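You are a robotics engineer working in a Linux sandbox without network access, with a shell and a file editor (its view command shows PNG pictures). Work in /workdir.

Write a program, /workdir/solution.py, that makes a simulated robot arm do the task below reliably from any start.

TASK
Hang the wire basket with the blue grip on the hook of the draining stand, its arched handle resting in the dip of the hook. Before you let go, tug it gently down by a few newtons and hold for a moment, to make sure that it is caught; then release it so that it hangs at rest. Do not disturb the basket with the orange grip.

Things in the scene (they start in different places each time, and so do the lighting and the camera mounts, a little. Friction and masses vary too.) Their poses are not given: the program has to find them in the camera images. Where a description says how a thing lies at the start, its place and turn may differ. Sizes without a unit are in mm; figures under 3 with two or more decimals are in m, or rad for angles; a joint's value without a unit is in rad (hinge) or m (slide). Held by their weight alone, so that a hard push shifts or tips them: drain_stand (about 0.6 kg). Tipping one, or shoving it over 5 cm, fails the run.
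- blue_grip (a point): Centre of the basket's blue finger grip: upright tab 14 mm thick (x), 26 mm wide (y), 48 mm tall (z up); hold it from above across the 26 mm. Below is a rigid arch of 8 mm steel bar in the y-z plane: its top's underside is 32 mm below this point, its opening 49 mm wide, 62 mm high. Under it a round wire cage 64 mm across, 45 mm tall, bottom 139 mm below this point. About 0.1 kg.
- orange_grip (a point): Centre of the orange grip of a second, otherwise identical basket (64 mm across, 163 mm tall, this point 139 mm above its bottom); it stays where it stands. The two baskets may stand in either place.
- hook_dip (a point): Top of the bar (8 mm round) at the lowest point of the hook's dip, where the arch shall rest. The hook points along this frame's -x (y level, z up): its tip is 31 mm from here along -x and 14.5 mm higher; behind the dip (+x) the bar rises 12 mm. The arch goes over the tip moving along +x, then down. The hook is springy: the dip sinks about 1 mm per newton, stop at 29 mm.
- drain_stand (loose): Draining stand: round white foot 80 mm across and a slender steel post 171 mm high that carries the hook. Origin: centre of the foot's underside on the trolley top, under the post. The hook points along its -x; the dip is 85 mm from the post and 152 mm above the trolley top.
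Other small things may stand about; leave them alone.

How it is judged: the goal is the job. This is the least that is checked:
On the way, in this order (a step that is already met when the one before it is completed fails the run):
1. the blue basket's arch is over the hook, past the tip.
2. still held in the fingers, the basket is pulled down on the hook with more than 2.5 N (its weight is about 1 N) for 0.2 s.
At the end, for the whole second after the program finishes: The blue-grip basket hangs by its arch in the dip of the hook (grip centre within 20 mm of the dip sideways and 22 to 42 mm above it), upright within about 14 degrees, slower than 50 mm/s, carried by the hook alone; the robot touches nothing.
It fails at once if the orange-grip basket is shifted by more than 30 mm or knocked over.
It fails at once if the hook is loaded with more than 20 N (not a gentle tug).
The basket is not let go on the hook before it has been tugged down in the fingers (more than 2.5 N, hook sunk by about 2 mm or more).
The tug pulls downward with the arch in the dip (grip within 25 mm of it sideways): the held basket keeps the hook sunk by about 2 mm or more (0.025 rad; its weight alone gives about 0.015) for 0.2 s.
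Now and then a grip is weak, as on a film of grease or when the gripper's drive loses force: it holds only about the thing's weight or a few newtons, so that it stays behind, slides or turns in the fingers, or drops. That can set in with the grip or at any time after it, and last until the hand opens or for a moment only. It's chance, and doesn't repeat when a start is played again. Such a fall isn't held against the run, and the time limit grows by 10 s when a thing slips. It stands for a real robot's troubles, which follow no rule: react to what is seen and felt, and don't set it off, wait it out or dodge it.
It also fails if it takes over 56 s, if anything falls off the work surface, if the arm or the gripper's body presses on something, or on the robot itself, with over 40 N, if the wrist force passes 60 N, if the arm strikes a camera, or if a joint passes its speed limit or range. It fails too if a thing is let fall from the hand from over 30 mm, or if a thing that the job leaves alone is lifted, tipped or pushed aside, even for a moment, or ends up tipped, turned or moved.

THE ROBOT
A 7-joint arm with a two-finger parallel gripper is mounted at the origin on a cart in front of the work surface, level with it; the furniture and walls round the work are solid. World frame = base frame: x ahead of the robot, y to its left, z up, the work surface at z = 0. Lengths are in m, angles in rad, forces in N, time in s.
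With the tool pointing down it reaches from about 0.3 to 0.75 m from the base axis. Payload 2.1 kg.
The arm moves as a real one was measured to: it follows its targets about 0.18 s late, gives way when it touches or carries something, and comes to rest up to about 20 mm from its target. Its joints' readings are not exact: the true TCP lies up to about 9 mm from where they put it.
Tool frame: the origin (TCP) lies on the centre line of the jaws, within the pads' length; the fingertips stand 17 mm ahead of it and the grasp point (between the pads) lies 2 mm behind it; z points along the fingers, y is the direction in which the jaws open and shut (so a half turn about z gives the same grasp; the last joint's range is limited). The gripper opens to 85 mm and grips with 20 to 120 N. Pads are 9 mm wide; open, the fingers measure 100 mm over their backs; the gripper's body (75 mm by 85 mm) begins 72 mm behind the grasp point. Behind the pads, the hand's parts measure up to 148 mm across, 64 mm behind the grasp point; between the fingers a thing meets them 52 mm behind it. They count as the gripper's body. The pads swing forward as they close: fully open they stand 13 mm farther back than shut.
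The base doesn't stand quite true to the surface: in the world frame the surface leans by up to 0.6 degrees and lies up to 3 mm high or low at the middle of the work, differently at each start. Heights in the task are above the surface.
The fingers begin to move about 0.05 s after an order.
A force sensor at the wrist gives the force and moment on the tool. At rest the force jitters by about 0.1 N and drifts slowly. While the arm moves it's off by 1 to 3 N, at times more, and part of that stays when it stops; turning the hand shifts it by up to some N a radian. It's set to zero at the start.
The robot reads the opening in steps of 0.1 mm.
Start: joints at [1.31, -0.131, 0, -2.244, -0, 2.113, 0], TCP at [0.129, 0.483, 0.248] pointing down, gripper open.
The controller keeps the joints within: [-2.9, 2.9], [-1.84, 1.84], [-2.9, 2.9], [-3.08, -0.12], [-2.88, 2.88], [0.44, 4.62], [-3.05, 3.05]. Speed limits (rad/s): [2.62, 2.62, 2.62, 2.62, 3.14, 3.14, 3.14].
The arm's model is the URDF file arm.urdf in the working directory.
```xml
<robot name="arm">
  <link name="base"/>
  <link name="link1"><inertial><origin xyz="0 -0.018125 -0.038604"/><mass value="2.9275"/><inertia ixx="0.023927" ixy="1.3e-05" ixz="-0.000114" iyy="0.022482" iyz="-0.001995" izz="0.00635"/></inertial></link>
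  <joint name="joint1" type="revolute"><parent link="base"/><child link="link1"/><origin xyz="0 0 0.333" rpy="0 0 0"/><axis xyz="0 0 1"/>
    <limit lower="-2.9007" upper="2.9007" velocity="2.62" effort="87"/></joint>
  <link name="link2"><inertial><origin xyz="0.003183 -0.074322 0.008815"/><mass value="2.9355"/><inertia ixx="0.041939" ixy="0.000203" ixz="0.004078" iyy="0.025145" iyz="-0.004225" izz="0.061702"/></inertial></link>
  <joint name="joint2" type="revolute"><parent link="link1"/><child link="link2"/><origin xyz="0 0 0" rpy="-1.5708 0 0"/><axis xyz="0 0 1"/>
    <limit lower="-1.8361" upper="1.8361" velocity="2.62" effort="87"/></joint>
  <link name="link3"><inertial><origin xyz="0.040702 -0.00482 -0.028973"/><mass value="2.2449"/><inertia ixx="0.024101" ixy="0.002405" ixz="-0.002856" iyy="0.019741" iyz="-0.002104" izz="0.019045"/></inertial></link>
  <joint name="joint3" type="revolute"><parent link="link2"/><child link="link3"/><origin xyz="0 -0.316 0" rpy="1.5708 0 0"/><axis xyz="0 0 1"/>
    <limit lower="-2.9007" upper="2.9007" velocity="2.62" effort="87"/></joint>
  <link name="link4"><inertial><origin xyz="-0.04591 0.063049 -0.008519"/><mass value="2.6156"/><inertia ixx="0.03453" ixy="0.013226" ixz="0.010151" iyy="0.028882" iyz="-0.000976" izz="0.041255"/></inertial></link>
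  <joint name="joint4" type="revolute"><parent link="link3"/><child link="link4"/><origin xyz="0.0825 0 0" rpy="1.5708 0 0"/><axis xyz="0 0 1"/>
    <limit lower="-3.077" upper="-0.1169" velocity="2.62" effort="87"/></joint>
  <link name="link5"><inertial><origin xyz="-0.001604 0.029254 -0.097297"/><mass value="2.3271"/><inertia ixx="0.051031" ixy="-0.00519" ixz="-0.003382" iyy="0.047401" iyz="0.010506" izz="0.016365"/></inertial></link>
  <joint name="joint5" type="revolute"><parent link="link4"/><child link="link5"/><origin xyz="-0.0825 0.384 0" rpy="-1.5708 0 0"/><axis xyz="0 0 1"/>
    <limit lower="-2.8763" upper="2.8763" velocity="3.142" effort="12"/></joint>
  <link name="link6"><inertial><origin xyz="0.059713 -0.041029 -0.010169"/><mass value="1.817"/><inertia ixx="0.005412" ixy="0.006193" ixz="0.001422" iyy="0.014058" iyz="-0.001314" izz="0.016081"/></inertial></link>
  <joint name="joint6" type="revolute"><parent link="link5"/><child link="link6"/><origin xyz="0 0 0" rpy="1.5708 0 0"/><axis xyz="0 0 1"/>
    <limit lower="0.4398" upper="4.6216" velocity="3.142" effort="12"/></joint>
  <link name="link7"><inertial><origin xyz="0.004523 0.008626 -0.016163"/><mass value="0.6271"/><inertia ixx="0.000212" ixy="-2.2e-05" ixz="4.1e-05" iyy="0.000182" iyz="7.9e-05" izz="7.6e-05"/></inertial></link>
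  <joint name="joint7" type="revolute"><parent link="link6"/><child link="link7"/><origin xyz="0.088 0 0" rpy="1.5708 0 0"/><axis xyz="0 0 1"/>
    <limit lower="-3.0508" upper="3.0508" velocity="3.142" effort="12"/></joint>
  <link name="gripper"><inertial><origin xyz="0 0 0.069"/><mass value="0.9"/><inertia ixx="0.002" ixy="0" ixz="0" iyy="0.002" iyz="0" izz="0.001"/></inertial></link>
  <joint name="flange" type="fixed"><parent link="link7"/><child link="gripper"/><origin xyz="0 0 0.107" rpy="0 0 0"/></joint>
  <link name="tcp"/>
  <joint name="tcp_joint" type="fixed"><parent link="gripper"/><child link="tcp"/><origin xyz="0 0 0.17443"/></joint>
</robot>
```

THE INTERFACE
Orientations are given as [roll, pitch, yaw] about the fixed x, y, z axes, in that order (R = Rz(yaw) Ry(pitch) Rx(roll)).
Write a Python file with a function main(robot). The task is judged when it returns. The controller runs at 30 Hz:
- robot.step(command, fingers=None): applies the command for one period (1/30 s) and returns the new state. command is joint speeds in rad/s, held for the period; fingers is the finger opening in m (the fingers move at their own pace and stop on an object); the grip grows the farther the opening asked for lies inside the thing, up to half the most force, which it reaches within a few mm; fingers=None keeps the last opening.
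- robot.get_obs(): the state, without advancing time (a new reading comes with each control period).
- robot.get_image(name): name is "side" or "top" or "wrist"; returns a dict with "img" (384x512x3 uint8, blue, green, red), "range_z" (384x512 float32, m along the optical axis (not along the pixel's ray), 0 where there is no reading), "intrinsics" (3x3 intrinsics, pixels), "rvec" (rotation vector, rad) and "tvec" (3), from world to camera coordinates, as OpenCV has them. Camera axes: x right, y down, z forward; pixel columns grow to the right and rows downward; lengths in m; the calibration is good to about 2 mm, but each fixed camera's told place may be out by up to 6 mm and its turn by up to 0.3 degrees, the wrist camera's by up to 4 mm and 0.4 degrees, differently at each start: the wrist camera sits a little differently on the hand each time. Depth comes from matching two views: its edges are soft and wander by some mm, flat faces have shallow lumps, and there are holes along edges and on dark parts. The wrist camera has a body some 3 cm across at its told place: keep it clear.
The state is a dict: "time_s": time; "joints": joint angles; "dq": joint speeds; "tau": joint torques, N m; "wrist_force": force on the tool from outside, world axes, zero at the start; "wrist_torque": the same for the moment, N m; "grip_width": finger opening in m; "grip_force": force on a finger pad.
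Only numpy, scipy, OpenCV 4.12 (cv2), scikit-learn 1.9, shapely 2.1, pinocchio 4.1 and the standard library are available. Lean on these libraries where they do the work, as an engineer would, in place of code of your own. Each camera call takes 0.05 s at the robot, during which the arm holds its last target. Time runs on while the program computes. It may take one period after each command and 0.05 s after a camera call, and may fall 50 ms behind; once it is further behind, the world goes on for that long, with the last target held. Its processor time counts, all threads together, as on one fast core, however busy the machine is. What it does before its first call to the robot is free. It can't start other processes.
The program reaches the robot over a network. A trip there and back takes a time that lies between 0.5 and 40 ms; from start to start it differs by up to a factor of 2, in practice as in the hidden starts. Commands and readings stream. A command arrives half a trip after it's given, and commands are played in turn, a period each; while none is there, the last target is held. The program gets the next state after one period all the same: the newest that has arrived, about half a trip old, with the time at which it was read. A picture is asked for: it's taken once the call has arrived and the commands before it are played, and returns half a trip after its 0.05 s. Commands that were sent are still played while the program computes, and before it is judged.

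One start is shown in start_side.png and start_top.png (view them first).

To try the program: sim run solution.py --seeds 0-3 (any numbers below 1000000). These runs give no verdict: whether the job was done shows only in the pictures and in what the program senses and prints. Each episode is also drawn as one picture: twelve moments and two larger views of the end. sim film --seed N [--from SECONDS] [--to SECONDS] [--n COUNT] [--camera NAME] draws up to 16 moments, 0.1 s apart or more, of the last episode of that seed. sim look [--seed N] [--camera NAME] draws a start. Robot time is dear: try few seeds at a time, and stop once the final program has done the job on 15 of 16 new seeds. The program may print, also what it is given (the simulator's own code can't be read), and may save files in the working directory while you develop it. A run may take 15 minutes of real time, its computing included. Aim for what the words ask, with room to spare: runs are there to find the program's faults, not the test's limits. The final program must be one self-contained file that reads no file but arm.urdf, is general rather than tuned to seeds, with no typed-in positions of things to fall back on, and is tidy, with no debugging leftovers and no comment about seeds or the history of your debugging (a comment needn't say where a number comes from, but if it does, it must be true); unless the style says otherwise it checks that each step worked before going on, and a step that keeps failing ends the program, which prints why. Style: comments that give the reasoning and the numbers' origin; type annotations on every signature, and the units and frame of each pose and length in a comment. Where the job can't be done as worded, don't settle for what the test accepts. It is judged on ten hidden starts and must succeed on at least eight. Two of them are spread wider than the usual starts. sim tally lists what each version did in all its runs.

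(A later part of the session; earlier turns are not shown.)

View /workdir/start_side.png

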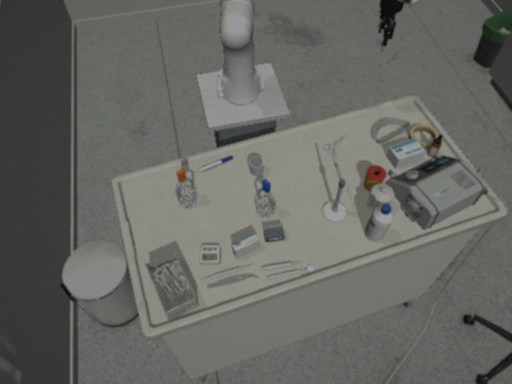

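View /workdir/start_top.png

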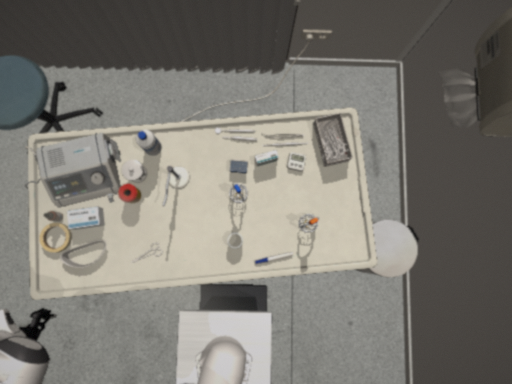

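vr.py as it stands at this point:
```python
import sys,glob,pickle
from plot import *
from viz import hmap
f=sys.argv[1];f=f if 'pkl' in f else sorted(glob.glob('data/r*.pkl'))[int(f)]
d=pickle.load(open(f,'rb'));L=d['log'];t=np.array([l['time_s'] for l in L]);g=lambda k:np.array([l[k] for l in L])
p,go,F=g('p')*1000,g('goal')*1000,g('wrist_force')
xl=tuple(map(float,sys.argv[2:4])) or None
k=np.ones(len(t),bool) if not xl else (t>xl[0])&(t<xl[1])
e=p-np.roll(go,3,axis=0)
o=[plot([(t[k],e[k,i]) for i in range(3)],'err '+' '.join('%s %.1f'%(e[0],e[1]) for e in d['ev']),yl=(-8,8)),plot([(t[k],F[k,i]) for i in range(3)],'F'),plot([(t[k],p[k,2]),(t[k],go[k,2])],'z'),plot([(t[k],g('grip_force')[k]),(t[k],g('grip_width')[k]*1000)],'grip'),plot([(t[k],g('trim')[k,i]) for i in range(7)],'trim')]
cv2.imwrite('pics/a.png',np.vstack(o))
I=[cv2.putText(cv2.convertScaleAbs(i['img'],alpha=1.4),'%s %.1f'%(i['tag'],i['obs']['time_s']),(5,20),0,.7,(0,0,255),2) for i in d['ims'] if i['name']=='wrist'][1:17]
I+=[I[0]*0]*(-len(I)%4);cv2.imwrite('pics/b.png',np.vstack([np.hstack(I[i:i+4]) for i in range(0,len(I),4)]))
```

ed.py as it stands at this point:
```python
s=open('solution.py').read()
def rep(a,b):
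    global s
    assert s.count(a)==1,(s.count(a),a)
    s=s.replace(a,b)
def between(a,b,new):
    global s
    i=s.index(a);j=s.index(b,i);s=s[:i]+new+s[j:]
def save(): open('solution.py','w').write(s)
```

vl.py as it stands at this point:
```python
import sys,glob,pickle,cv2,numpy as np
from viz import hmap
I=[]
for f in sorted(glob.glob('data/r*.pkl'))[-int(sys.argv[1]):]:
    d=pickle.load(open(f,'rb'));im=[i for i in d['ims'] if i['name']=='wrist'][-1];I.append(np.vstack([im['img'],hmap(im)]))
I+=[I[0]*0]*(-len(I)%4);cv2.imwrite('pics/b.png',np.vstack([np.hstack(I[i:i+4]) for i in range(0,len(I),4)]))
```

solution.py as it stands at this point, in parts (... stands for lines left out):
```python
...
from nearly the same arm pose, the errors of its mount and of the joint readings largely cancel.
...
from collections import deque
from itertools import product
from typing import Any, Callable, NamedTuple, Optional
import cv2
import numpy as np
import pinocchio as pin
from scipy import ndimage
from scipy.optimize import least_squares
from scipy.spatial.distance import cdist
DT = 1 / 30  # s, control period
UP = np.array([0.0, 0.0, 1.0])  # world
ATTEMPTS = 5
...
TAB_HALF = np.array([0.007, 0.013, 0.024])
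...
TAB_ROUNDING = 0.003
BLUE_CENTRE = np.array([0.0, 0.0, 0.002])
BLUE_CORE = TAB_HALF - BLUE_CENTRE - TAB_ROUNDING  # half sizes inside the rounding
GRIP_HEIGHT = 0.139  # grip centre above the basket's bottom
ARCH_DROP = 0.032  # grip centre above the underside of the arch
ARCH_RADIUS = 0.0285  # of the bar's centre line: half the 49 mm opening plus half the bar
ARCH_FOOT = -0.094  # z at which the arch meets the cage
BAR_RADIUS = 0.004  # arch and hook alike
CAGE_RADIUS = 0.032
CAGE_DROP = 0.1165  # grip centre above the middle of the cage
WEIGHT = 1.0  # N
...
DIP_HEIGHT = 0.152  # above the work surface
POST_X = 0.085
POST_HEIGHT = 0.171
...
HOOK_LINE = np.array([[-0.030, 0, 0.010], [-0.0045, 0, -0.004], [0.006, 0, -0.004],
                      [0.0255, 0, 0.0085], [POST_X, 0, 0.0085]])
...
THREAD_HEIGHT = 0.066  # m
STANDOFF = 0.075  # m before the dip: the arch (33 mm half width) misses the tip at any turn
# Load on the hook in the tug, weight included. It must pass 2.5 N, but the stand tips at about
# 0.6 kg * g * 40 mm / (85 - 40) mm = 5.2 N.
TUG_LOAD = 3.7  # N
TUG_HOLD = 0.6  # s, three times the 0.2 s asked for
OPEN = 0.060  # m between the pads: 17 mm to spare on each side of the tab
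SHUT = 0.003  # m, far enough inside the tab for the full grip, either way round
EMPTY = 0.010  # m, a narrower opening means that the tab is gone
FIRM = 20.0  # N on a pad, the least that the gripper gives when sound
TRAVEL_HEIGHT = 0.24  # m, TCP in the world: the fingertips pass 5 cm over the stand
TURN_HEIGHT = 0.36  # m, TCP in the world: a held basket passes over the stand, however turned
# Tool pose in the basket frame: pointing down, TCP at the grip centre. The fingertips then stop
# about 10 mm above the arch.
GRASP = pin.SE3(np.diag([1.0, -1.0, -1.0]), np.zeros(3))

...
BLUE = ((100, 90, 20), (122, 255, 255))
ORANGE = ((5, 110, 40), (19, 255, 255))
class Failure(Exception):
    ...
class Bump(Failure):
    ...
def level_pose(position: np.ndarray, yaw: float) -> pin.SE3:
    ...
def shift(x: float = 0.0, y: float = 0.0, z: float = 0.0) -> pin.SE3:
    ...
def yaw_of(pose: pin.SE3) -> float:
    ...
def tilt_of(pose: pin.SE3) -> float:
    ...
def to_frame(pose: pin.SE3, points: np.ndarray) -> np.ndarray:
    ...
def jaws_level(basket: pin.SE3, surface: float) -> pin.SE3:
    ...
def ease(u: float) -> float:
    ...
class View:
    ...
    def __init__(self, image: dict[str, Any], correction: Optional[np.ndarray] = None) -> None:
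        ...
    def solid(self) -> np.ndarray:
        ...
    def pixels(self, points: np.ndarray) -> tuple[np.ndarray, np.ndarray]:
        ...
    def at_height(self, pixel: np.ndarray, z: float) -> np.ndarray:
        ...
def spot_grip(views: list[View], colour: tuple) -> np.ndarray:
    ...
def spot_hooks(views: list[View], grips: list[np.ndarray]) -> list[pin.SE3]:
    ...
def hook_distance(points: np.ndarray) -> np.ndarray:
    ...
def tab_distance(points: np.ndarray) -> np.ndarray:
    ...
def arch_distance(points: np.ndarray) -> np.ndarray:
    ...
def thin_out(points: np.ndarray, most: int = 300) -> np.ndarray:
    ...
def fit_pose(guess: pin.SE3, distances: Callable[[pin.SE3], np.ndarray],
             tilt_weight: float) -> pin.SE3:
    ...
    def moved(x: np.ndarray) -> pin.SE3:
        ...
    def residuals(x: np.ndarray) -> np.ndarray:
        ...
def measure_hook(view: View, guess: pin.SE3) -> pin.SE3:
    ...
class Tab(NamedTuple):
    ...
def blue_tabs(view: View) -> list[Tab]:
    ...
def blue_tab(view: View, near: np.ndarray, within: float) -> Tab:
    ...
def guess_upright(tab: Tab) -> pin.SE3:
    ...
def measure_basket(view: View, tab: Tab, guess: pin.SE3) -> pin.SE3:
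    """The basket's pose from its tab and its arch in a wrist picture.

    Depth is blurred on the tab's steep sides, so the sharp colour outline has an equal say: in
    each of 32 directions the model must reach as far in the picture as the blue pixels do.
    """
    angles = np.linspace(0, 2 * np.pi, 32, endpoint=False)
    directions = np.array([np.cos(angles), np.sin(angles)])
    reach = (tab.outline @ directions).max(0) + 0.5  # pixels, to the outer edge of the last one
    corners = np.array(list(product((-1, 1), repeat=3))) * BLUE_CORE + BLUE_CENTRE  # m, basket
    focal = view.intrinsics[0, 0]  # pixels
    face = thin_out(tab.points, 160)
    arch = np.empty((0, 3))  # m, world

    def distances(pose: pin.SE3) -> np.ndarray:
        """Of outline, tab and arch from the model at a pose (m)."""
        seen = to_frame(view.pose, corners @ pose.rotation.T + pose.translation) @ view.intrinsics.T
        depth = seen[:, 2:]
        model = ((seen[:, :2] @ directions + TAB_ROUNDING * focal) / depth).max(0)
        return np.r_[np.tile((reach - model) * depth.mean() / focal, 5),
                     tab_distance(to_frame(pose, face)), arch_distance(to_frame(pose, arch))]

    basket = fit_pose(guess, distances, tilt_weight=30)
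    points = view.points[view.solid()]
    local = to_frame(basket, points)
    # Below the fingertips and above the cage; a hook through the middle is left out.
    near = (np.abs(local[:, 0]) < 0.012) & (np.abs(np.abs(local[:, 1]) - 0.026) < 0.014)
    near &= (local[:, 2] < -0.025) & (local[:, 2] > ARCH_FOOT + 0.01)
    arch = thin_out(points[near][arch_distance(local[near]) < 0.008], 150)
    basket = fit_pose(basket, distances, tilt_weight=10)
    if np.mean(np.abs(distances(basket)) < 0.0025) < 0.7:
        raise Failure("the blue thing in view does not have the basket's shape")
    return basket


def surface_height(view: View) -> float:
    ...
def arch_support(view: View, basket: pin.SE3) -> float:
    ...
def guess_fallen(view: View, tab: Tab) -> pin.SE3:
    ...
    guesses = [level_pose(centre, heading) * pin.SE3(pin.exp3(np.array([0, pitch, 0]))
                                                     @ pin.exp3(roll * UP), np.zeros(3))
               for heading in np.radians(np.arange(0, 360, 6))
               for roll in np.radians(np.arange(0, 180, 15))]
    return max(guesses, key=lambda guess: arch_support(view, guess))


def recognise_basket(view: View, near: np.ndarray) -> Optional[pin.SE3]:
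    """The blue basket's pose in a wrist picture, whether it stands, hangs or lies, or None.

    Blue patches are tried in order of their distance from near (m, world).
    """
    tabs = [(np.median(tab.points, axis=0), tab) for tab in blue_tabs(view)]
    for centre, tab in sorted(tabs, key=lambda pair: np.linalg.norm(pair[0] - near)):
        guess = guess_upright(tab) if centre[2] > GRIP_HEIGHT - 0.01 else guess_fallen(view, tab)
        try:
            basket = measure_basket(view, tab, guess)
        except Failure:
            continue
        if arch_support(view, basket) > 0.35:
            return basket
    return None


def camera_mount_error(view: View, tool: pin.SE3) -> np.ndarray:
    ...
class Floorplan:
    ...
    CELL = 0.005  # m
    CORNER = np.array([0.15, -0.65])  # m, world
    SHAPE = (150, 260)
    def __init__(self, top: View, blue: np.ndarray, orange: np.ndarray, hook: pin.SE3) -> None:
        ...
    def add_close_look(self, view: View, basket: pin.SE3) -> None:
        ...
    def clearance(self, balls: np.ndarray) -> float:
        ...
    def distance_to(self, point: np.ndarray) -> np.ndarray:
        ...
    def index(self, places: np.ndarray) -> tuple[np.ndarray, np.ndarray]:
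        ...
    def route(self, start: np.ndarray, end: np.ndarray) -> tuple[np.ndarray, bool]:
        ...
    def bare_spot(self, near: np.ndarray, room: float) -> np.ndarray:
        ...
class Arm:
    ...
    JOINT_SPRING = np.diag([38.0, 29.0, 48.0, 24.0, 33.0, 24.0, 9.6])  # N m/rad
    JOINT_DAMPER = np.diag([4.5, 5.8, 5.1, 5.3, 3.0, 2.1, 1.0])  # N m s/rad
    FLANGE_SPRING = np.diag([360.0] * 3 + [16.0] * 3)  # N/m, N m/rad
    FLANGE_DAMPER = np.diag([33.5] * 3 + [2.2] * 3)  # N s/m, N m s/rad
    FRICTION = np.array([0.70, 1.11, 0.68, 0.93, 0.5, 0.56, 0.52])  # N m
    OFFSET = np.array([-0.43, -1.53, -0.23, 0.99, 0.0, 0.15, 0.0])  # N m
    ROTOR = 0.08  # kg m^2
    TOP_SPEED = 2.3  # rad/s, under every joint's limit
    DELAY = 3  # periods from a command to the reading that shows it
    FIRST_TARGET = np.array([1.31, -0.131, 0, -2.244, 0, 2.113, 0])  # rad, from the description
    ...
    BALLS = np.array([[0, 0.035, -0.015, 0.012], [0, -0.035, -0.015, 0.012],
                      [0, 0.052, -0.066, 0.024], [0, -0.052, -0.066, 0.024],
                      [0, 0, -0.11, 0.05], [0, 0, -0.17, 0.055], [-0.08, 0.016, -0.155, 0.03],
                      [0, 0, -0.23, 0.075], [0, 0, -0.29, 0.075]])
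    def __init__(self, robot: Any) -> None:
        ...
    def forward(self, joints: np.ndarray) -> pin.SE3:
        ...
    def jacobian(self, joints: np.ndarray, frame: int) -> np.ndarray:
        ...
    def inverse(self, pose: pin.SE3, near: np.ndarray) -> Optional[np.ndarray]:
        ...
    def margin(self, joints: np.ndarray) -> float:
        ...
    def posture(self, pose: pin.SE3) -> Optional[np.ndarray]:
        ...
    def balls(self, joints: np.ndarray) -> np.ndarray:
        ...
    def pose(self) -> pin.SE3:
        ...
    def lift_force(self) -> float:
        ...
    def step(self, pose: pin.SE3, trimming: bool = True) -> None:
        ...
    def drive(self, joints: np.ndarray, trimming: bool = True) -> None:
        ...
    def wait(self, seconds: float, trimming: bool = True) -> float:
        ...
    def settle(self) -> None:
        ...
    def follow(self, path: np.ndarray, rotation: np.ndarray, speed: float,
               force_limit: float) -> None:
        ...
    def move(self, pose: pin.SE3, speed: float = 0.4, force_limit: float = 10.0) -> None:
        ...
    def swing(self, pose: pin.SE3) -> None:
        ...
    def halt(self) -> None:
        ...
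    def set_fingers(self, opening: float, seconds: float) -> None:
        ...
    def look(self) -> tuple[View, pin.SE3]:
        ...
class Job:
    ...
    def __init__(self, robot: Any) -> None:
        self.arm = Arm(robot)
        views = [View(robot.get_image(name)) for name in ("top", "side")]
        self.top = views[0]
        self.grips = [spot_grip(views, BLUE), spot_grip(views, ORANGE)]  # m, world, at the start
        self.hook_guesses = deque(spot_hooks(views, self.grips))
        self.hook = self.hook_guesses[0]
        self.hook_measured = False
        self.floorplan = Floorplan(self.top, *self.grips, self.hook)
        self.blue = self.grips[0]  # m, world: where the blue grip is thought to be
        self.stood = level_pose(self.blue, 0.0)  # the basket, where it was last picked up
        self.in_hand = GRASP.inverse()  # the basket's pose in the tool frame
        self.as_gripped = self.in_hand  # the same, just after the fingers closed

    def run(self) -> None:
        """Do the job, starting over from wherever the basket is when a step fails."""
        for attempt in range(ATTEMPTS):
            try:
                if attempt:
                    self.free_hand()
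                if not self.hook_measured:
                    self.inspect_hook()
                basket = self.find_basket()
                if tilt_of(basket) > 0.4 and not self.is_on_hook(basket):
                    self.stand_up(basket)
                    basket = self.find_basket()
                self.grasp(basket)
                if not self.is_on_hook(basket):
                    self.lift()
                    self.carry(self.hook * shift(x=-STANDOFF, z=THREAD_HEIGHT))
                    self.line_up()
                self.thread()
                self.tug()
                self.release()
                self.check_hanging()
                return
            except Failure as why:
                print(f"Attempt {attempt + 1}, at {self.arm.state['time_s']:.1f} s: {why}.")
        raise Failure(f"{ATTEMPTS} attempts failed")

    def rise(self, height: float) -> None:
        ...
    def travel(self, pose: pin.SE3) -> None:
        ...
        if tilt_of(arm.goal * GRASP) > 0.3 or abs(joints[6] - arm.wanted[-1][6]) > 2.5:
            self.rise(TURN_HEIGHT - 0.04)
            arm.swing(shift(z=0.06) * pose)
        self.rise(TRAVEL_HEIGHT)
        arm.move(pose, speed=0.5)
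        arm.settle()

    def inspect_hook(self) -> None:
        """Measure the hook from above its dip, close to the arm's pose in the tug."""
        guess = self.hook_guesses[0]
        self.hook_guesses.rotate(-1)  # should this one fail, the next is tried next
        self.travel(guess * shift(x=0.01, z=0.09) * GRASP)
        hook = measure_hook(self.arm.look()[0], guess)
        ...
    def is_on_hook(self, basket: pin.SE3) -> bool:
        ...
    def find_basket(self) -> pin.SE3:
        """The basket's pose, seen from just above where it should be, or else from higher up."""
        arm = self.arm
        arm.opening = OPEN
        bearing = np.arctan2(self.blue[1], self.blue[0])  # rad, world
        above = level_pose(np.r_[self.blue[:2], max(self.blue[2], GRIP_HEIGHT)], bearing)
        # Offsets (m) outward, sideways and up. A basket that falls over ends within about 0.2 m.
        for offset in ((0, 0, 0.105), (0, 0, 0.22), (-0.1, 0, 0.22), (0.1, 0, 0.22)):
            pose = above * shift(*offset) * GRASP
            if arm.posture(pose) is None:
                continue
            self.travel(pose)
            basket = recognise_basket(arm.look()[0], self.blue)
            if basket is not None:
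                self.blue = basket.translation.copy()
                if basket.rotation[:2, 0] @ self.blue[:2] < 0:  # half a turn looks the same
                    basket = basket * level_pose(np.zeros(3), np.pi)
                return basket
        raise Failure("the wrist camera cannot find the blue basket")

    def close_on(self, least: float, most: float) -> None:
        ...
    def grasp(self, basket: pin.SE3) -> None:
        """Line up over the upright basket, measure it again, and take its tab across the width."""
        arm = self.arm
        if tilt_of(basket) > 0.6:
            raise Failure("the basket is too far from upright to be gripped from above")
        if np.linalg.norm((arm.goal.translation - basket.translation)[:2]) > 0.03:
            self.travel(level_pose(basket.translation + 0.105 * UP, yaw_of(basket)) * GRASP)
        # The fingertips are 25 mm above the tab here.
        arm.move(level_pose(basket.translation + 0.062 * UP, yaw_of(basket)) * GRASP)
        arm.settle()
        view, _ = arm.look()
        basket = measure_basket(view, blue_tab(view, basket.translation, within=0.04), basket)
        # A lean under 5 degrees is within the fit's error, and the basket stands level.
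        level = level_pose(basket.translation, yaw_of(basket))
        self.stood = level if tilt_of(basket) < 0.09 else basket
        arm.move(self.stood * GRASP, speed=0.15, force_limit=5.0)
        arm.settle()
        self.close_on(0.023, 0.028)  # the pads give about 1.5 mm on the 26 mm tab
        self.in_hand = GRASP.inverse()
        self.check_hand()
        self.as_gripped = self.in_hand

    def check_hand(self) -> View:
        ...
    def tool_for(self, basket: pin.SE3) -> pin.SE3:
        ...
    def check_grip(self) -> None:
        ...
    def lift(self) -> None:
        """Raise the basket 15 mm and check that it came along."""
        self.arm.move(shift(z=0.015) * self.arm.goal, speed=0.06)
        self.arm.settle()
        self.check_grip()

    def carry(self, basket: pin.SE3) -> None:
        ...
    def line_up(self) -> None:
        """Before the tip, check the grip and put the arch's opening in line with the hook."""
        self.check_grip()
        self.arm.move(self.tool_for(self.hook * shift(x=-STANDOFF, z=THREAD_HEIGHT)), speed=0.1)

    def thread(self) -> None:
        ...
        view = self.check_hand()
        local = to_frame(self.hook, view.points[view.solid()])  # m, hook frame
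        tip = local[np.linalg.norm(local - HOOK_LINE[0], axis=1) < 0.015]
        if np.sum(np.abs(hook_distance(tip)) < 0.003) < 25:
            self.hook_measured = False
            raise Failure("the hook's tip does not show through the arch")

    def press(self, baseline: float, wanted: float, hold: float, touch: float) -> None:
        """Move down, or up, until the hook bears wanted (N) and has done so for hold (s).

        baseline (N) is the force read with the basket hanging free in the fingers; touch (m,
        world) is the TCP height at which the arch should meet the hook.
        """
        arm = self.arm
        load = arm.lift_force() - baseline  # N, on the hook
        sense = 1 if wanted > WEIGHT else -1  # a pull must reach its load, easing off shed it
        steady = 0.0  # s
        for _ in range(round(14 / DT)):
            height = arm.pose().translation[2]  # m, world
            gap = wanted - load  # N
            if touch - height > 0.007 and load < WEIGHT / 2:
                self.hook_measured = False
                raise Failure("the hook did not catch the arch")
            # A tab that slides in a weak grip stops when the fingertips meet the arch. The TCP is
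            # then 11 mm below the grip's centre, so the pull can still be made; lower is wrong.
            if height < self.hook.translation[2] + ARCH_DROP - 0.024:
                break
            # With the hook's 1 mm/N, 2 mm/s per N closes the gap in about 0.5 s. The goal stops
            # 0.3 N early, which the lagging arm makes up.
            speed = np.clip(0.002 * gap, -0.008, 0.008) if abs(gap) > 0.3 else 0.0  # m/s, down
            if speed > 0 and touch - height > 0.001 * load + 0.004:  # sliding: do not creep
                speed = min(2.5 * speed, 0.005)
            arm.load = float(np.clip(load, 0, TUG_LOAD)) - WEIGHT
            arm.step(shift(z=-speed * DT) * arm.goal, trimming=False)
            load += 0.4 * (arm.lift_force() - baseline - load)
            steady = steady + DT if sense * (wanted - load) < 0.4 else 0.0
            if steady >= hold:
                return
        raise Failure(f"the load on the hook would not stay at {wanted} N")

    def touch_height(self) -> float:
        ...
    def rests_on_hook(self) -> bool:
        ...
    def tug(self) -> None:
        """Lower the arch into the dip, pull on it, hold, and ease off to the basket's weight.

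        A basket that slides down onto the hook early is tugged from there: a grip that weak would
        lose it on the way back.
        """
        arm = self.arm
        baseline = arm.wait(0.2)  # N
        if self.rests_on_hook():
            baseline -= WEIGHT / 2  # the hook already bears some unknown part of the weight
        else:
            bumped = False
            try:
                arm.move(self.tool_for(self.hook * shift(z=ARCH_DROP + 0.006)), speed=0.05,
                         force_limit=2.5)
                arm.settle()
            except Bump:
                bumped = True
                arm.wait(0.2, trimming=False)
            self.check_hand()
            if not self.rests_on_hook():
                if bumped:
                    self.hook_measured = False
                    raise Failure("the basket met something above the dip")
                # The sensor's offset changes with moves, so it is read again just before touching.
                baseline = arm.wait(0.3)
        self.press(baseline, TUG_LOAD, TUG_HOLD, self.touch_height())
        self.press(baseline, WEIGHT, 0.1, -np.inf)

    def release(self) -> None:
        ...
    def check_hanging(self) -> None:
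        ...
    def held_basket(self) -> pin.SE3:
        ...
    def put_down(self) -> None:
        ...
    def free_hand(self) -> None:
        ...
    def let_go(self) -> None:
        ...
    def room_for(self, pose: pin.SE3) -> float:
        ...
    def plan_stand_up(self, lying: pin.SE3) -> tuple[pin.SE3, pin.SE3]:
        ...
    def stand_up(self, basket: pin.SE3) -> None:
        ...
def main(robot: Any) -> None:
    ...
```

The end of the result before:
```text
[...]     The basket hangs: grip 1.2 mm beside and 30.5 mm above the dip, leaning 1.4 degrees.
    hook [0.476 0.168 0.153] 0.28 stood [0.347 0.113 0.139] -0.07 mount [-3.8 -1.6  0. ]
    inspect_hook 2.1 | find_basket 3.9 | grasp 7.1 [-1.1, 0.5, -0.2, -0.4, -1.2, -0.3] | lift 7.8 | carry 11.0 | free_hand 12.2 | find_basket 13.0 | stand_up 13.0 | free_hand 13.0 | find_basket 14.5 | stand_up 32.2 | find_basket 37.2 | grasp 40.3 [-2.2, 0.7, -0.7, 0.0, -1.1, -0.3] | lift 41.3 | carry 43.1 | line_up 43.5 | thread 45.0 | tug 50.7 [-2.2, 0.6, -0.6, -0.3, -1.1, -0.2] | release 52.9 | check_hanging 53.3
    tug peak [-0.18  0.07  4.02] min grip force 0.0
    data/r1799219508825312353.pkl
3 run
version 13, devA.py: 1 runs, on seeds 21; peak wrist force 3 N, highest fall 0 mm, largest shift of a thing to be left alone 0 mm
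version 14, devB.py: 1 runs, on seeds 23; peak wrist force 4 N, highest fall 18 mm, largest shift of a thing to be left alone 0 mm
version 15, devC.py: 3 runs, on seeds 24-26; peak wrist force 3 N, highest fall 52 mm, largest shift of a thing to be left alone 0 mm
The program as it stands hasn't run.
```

```bash
cd /workdir; python3 - <<'E'
import pickle,numpy as np
for f,a,b in(('data/r1799219221560734742.pkl',7.6,14),('data/r1799219472107201307.pkl',7,9.3)):
    print([(round(l['grip_force'],1)) for l in pickle.load(open(f,'rb'))['log'] if a<l['time_s']<b][::3])
E
python3 vr.py data/r1799219472107201307.pkl; ls -t pics/film*_24.png | head -1 | xargs -I{} cp {} pics/c.png
```

View /workdir/pics/b.png

```text
[58.9, 58.9, 58.9, 58.9, 58.9, 58.9, 58.9, 58.9, 58.8, 58.8, 58.8, 58.8, 58.8, 58.8, 58.8, 58.8, 58.8, 58.8, 58.8, 58.8, 58.8, 58.8, 58.8, 58.8, 58.8, 58.8, 58.8, 58.8, 58.8, 58.8, 58.8, 58.8, 58.8, 58.8, 58.8, 61.3, 7.6, 64.5, 64.5, 64.5, 64.5, 64.5, 64.5, 64.5, 64.5, 64.6, 64.6, 64.6, 64.6, 64.6, 64.6, 64.6, 64.6, 64.6, 64.6, 64.8, 64.8, 64.8, 64.8, 0.0]
[59.1, 59.2, 59.2, 59.2, 59.2, 59.2, 26.4, 16.6, 16.3, 16.3, 16.3, 16.3, 16.3, 16.3, 16.3, 16.3, 16.4, 16.1, 16.1, 0.0]
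```

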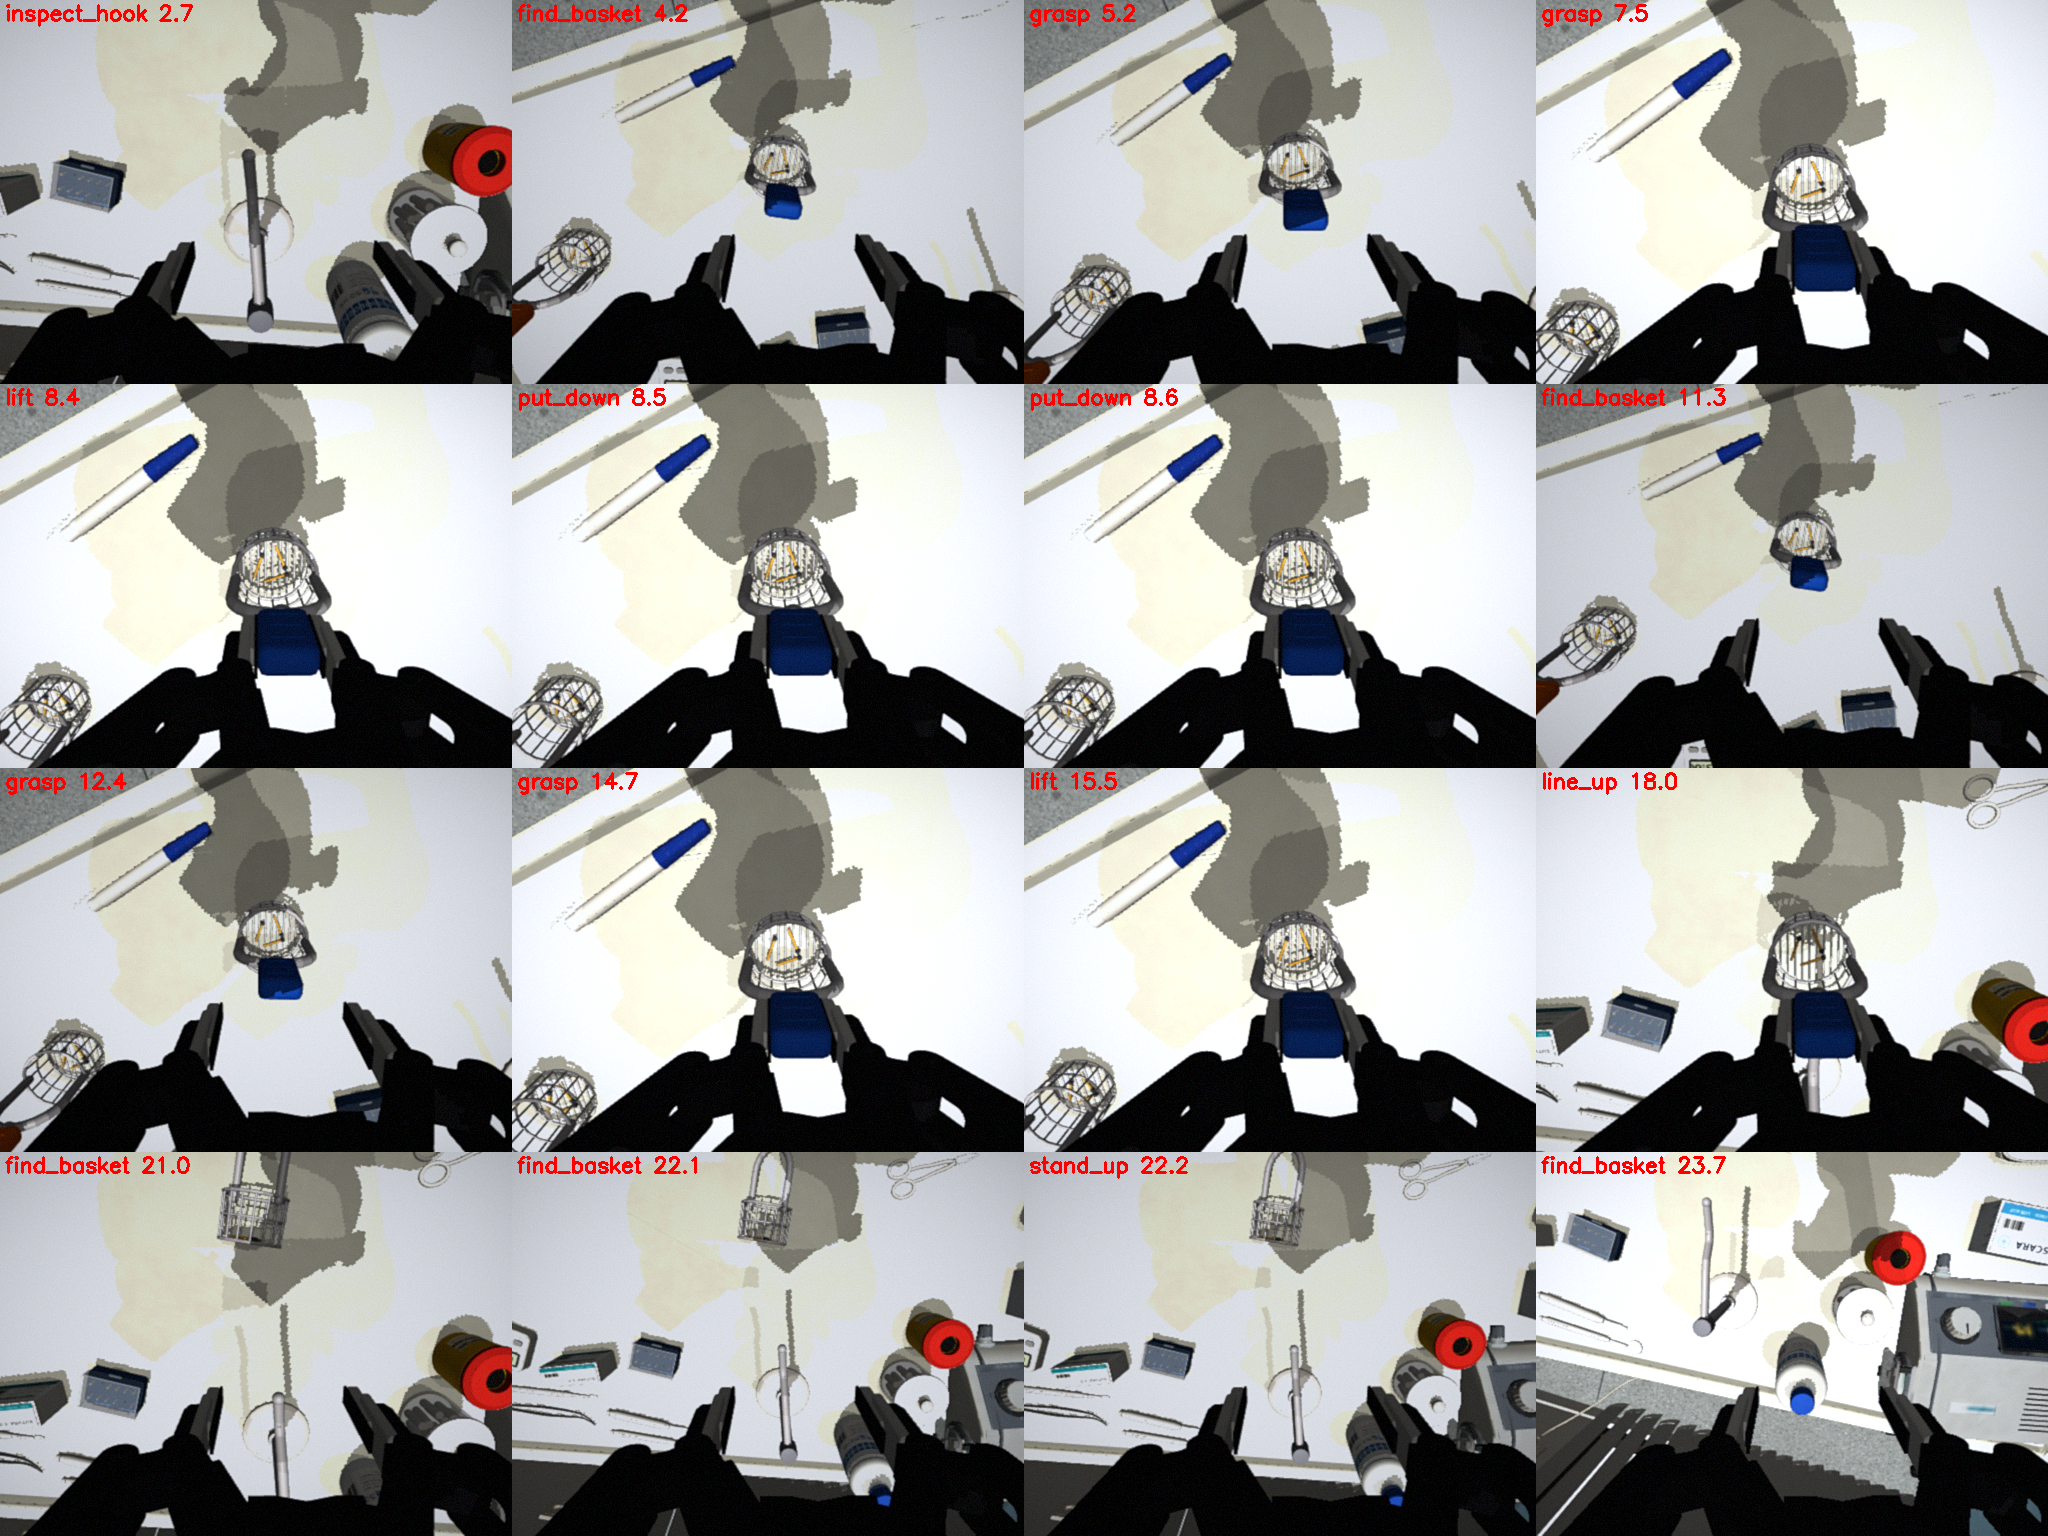

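```bash
cd /workdir; python3 - <<'E'
from ed import *
rep("def recognise_basket(view: View, near: np.ndarray) ->","def recognise_basket(view: View, near: np.ndarray, decoys: np.ndarray) ->")
rep("    Blue patches are tried in order of their distance from near (m, world).\n","    Blue patches are tried in order of their distance from near (m, world). Those within 25 mm of\n    the decoys (m, world), points on other blue things, are passed over.\n")
rep("        guess = guess_upright(tab) if centre","        if np.any(np.linalg.norm(decoys - centre, axis=1) < 0.025):\n            continue\n        guess = guess_upright(tab) if centre")
rep("recognise_basket(arm.look()[0], self.blue)","recognise_basket(arm.look()[0], self.blue, self.decoys)")
rep("        self.stood = level_pose(self.blue, 0.0)","""        # A bottle's blue cap can pass for the tab. Low things, like pens, fail on their shape.
        blue = self.top.points[(cv2.inRange(self.top.hsv, *BLUE) > 0) & (self.top.depth > 0)]
        elsewhere = np.linalg.norm((blue - self.blue)[:, :2], axis=1) > 0.05
        self.decoys = blue[elsewhere & (blue[:, 2] > 0.07)]  # m, world
        self.stood = level_pose(self.blue, 0.0)""")
rep("(0, 0, 0.22), (-0.1, 0, 0.22), (0.1, 0, 0.22))","(-0.07, 0, 0.22), (0.08, 0, 0.22), (-0.17, 0, 0.22))")
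rep("FIRM = 20.0  # N on a pad, the least that the gripper gives when sound","FIRM = 40.0  # N on a pad; a sound grip reads about 60")
rep("  # the same, just after the fingers closed\n","  # the same, just after the fingers closed\n        self.free_force = -WEIGHT  # N, upward, as read with the basket hanging free in the fingers\n")
rep("        self.close_on(0.023","        self.free_force = arm.wait(0.15) - WEIGHT\n        self.close_on(0.023")
rep('''        self.check_grip()
        self.arm.move(self.tool_for''','''        force = self.arm.wait(0.15)  # N; it counts only if the basket was not sliding meanwhile
        self.check_grip()
        self.free_force = force
        self.arm.move(self.tool_for''')
between("        baseline = arm.wait(0.2)  # N","            bumped = False","        if not self.rests_on_hook():\n")
rep("baseline = arm.wait(0.3)","self.free_force = arm.wait(0.3)")
rep('''        self.press(baseline, TUG_LOAD, TUG_HOLD, self.touch_height())
        self.press(baseline, WEIGHT, 0.1, -np.inf)''','''        self.press(TUG_LOAD, TUG_HOLD)
        self.press(WEIGHT, 0.1)''')
between("    def press(","        sense = 1",'''    def press(self, wanted: float, hold: float) -> None:
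        """Move down, or up, until the hook bears wanted (N) and has done so for hold (s)."""
        arm = self.arm
        touch = self.touch_height()  # m, world
        load = arm.lift_force() - self.free_force  # N, on the hook
''')
rep("arm.lift_force() - baseline - load","arm.lift_force() - self.free_force - load")
rep('''            if touch - height > 0.007 and load < WEIGHT / 2:
                self.hook_measured = False
                raise Failure("the hook did not catch the arch")
''','''            if sense > 0 and self.touch_height() - height > 0.007 and load < WEIGHT / 2:
                self.check_hand()  # has the basket gone down too, or only slid in the fingers?
                if self.touch_height() - height > 0.005:
                    self.hook_measured = False
                    raise Failure("the hook did not catch the arch")
''')
save()
E
cat > off7.py <<'E'
src=open('solution.py').read().replace("    if np.mean(np.abs(distances(basket)) < 0.0025) < 0.7:","    D=np.abs(distances(basket));Q.append((round(np.mean(D<.0025),2),round(np.mean(D[:32]<.0015),2)))\n    if np.mean(np.abs(distances(basket)) < 0.0025) < 0.7:")
exec(src)
import glob,pickle
class R:
    def __init__(s,d):s.d=d
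    def get_obs(s):return s.d['ims'][0]['obs']
    def get_image(s,n):return [i for i in s.d['ims'] if i['name']==n][0]
for n,f in enumerate(sorted(glob.glob('data/r*.pkl'))[18:]):
    d=pickle.load(open(f,'rb'));j=Job(R(d));o=[]
    for im in d['ims']:
        if im['tag'] not in('find_basket','inspect_hook'):continue
        Q=[];v=View(im);b=recognise_basket(v,v.pose.translation*[1,1,.3],j.decoys)
        if b is not None:o.append(str(b.translation.round(2))+' %.2f %.2f %.2f'%(arch_support(v,b),*Q[-1]))
    print(len(j.decoys),o)
E
OMP_NUM_THREADS=1 python3 off7.py
(cat solution.py harness.py; echo "TAG,START,LEN,FORCE='thread',38,9999,0.25"; cat inj_weak.py) > devA.py
cat solution.py harness.py inj_drop.py > devC.py
for p in "A 21" "C 24"; do set -- $p; sim run dev$1.py --seeds $2 | grep -v "printed\|drawn"; done
```

```text
163 ['[ 0.42 -0.24  0.14] 0.62 1.00 1.00', '[0.2  0.02 0.03] 0.56 0.83 0.59', '[0.2  0.03 0.03] 0.56 0.98 0.97', '[0.2  0.03 0.03] 0.44 0.88 0.94', '[0.2  0.03 0.03] 0.38 0.99 0.88']
81 ['[ 0.4  -0.38  0.15] 0.53 1.00 1.00', '[ 0.43 -0.2   0.15] 0.66 1.00 1.00', '[ 0.43 -0.2   0.15] 0.56 1.00 1.00']
144 ['[ 0.57 -0.25  0.14] 0.66 1.00 1.00', '[0.44 0.08 0.03] 0.96 0.99 0.94', '[0.45 0.09 0.14] 0.56 1.00 1.00']
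171 ['[ 0.44 -0.12  0.14] 0.55 1.00 1.00', '[0.29 0.3  0.03] 0.93 0.99 0.94', '[0.37 0.35 0.14] 0.49 1.00 1.00']
37 ['[ 0.55 -0.3   0.15] 0.62 1.00 1.00']
165 ['[ 0.58 -0.2   0.15] 0.62 1.00 1.00', '[0.35 0.1  0.14] 0.59 1.00 1.00']
37 ['[ 0.47 -0.12  0.14] 0.59 1.00 1.00', '[0.41 0.11 0.14] 0.59 0.99 1.00']
170 ['[ 0.57 -0.26  0.15] 0.41 1.00 1.00', '[ 0.57 -0.26  0.15] 0.46 1.00 1.00']
37 ['[ 0.46 -0.18  0.15] 0.46 1.00 1.00', '[ 0.46 -0.18  0.15] 0.51 1.00 1.00']
163 ['[ 0.49 -0.18  0.14] 0.62 1.00 1.00', '[0.48 0.16 0.18] 0.55 1.00 1.00']
37 ['[ 0.46 -0.18  0.15] 0.46 1.00 1.00', '[0.51 0.1  0.14] 0.60 1.00 1.00', '[0.58 0.12 0.19] 0.59 1.00 1.00', '[0.59 0.12 0.19] 1.00 0.98 0.81']
193 ['[ 0.53 -0.25  0.15] 0.62 1.00 1.00']
120 ['[ 0.43 -0.08  0.14] 0.62 1.00 1.00', '[ 0.43 -0.08  0.14] 0.61 1.00 1.00', '[0.44 0.46 0.05] 0.62 0.73 0.41']
37 ['[ 0.54 -0.39  0.15] 0.62 1.00 1.00', '[ 0.56 -0.21  0.15] 0.74 1.00 1.00']
139 ['[ 0.52 -0.24  0.14] 0.62 1.00 1.00', '[0.24 0.18 0.03] 0.94 0.87 0.66', '[0.24 0.18 0.03] 1.00 0.96 0.84', '[0.35 0.11 0.14] 0.59 1.00 1.00']
seed 21: ran (26.03 s, 0.11 s of it while the program computed)
  peaks (forces smoothed over 0.04 s; joint_speed as a share of its limit): {'wrist_N': 2.79, 'joint_speed': 0.41}
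    INJECT thread 13.8167
    The basket hangs: grip 0.2 mm beside and 30.6 mm above the dip, leaning 1.3 degrees.
    hook [0.584 0.121 0.158] 0.31 stood [ 0.458 -0.183  0.146] -1.29 mount [ 0.6 -0.3  0. ]
    inspect_hook 2.6 | find_basket 4.2 | grasp 8.2 [-1.3, 0.3, -0.6, -0.1, -1.0, 1.0] | lift 8.9 | carry 12.0 | line_up 12.6 | thread 14.1 | tug 21.8 [-2.0, 0.2, -9.9, 0.1, -1.0, 0.4] | release 24.1 | check_hanging 24.6
    tug peak [-0.07 -0.29  2.44] min grip force 0.0
    data/r1799219660072653776.pkl
1 run
seed 24: stopped at 56.00 s: out of time (56.0 s, 0.48 s of it while the program computed)
  peaks (forces smoothed over 0.04 s; joint_speed as a share of its limit): {'wrist_N': 4.22, 'joint_speed': 0.44}
    INJECT drop at 9.8167 [ 0.455 -0.037  0.224]
    Attempt 1, at 10.2 s: the basket slipped out of the fingers.
    Attempt 2, at 36.8 s: the grip is slack.
1 run
```

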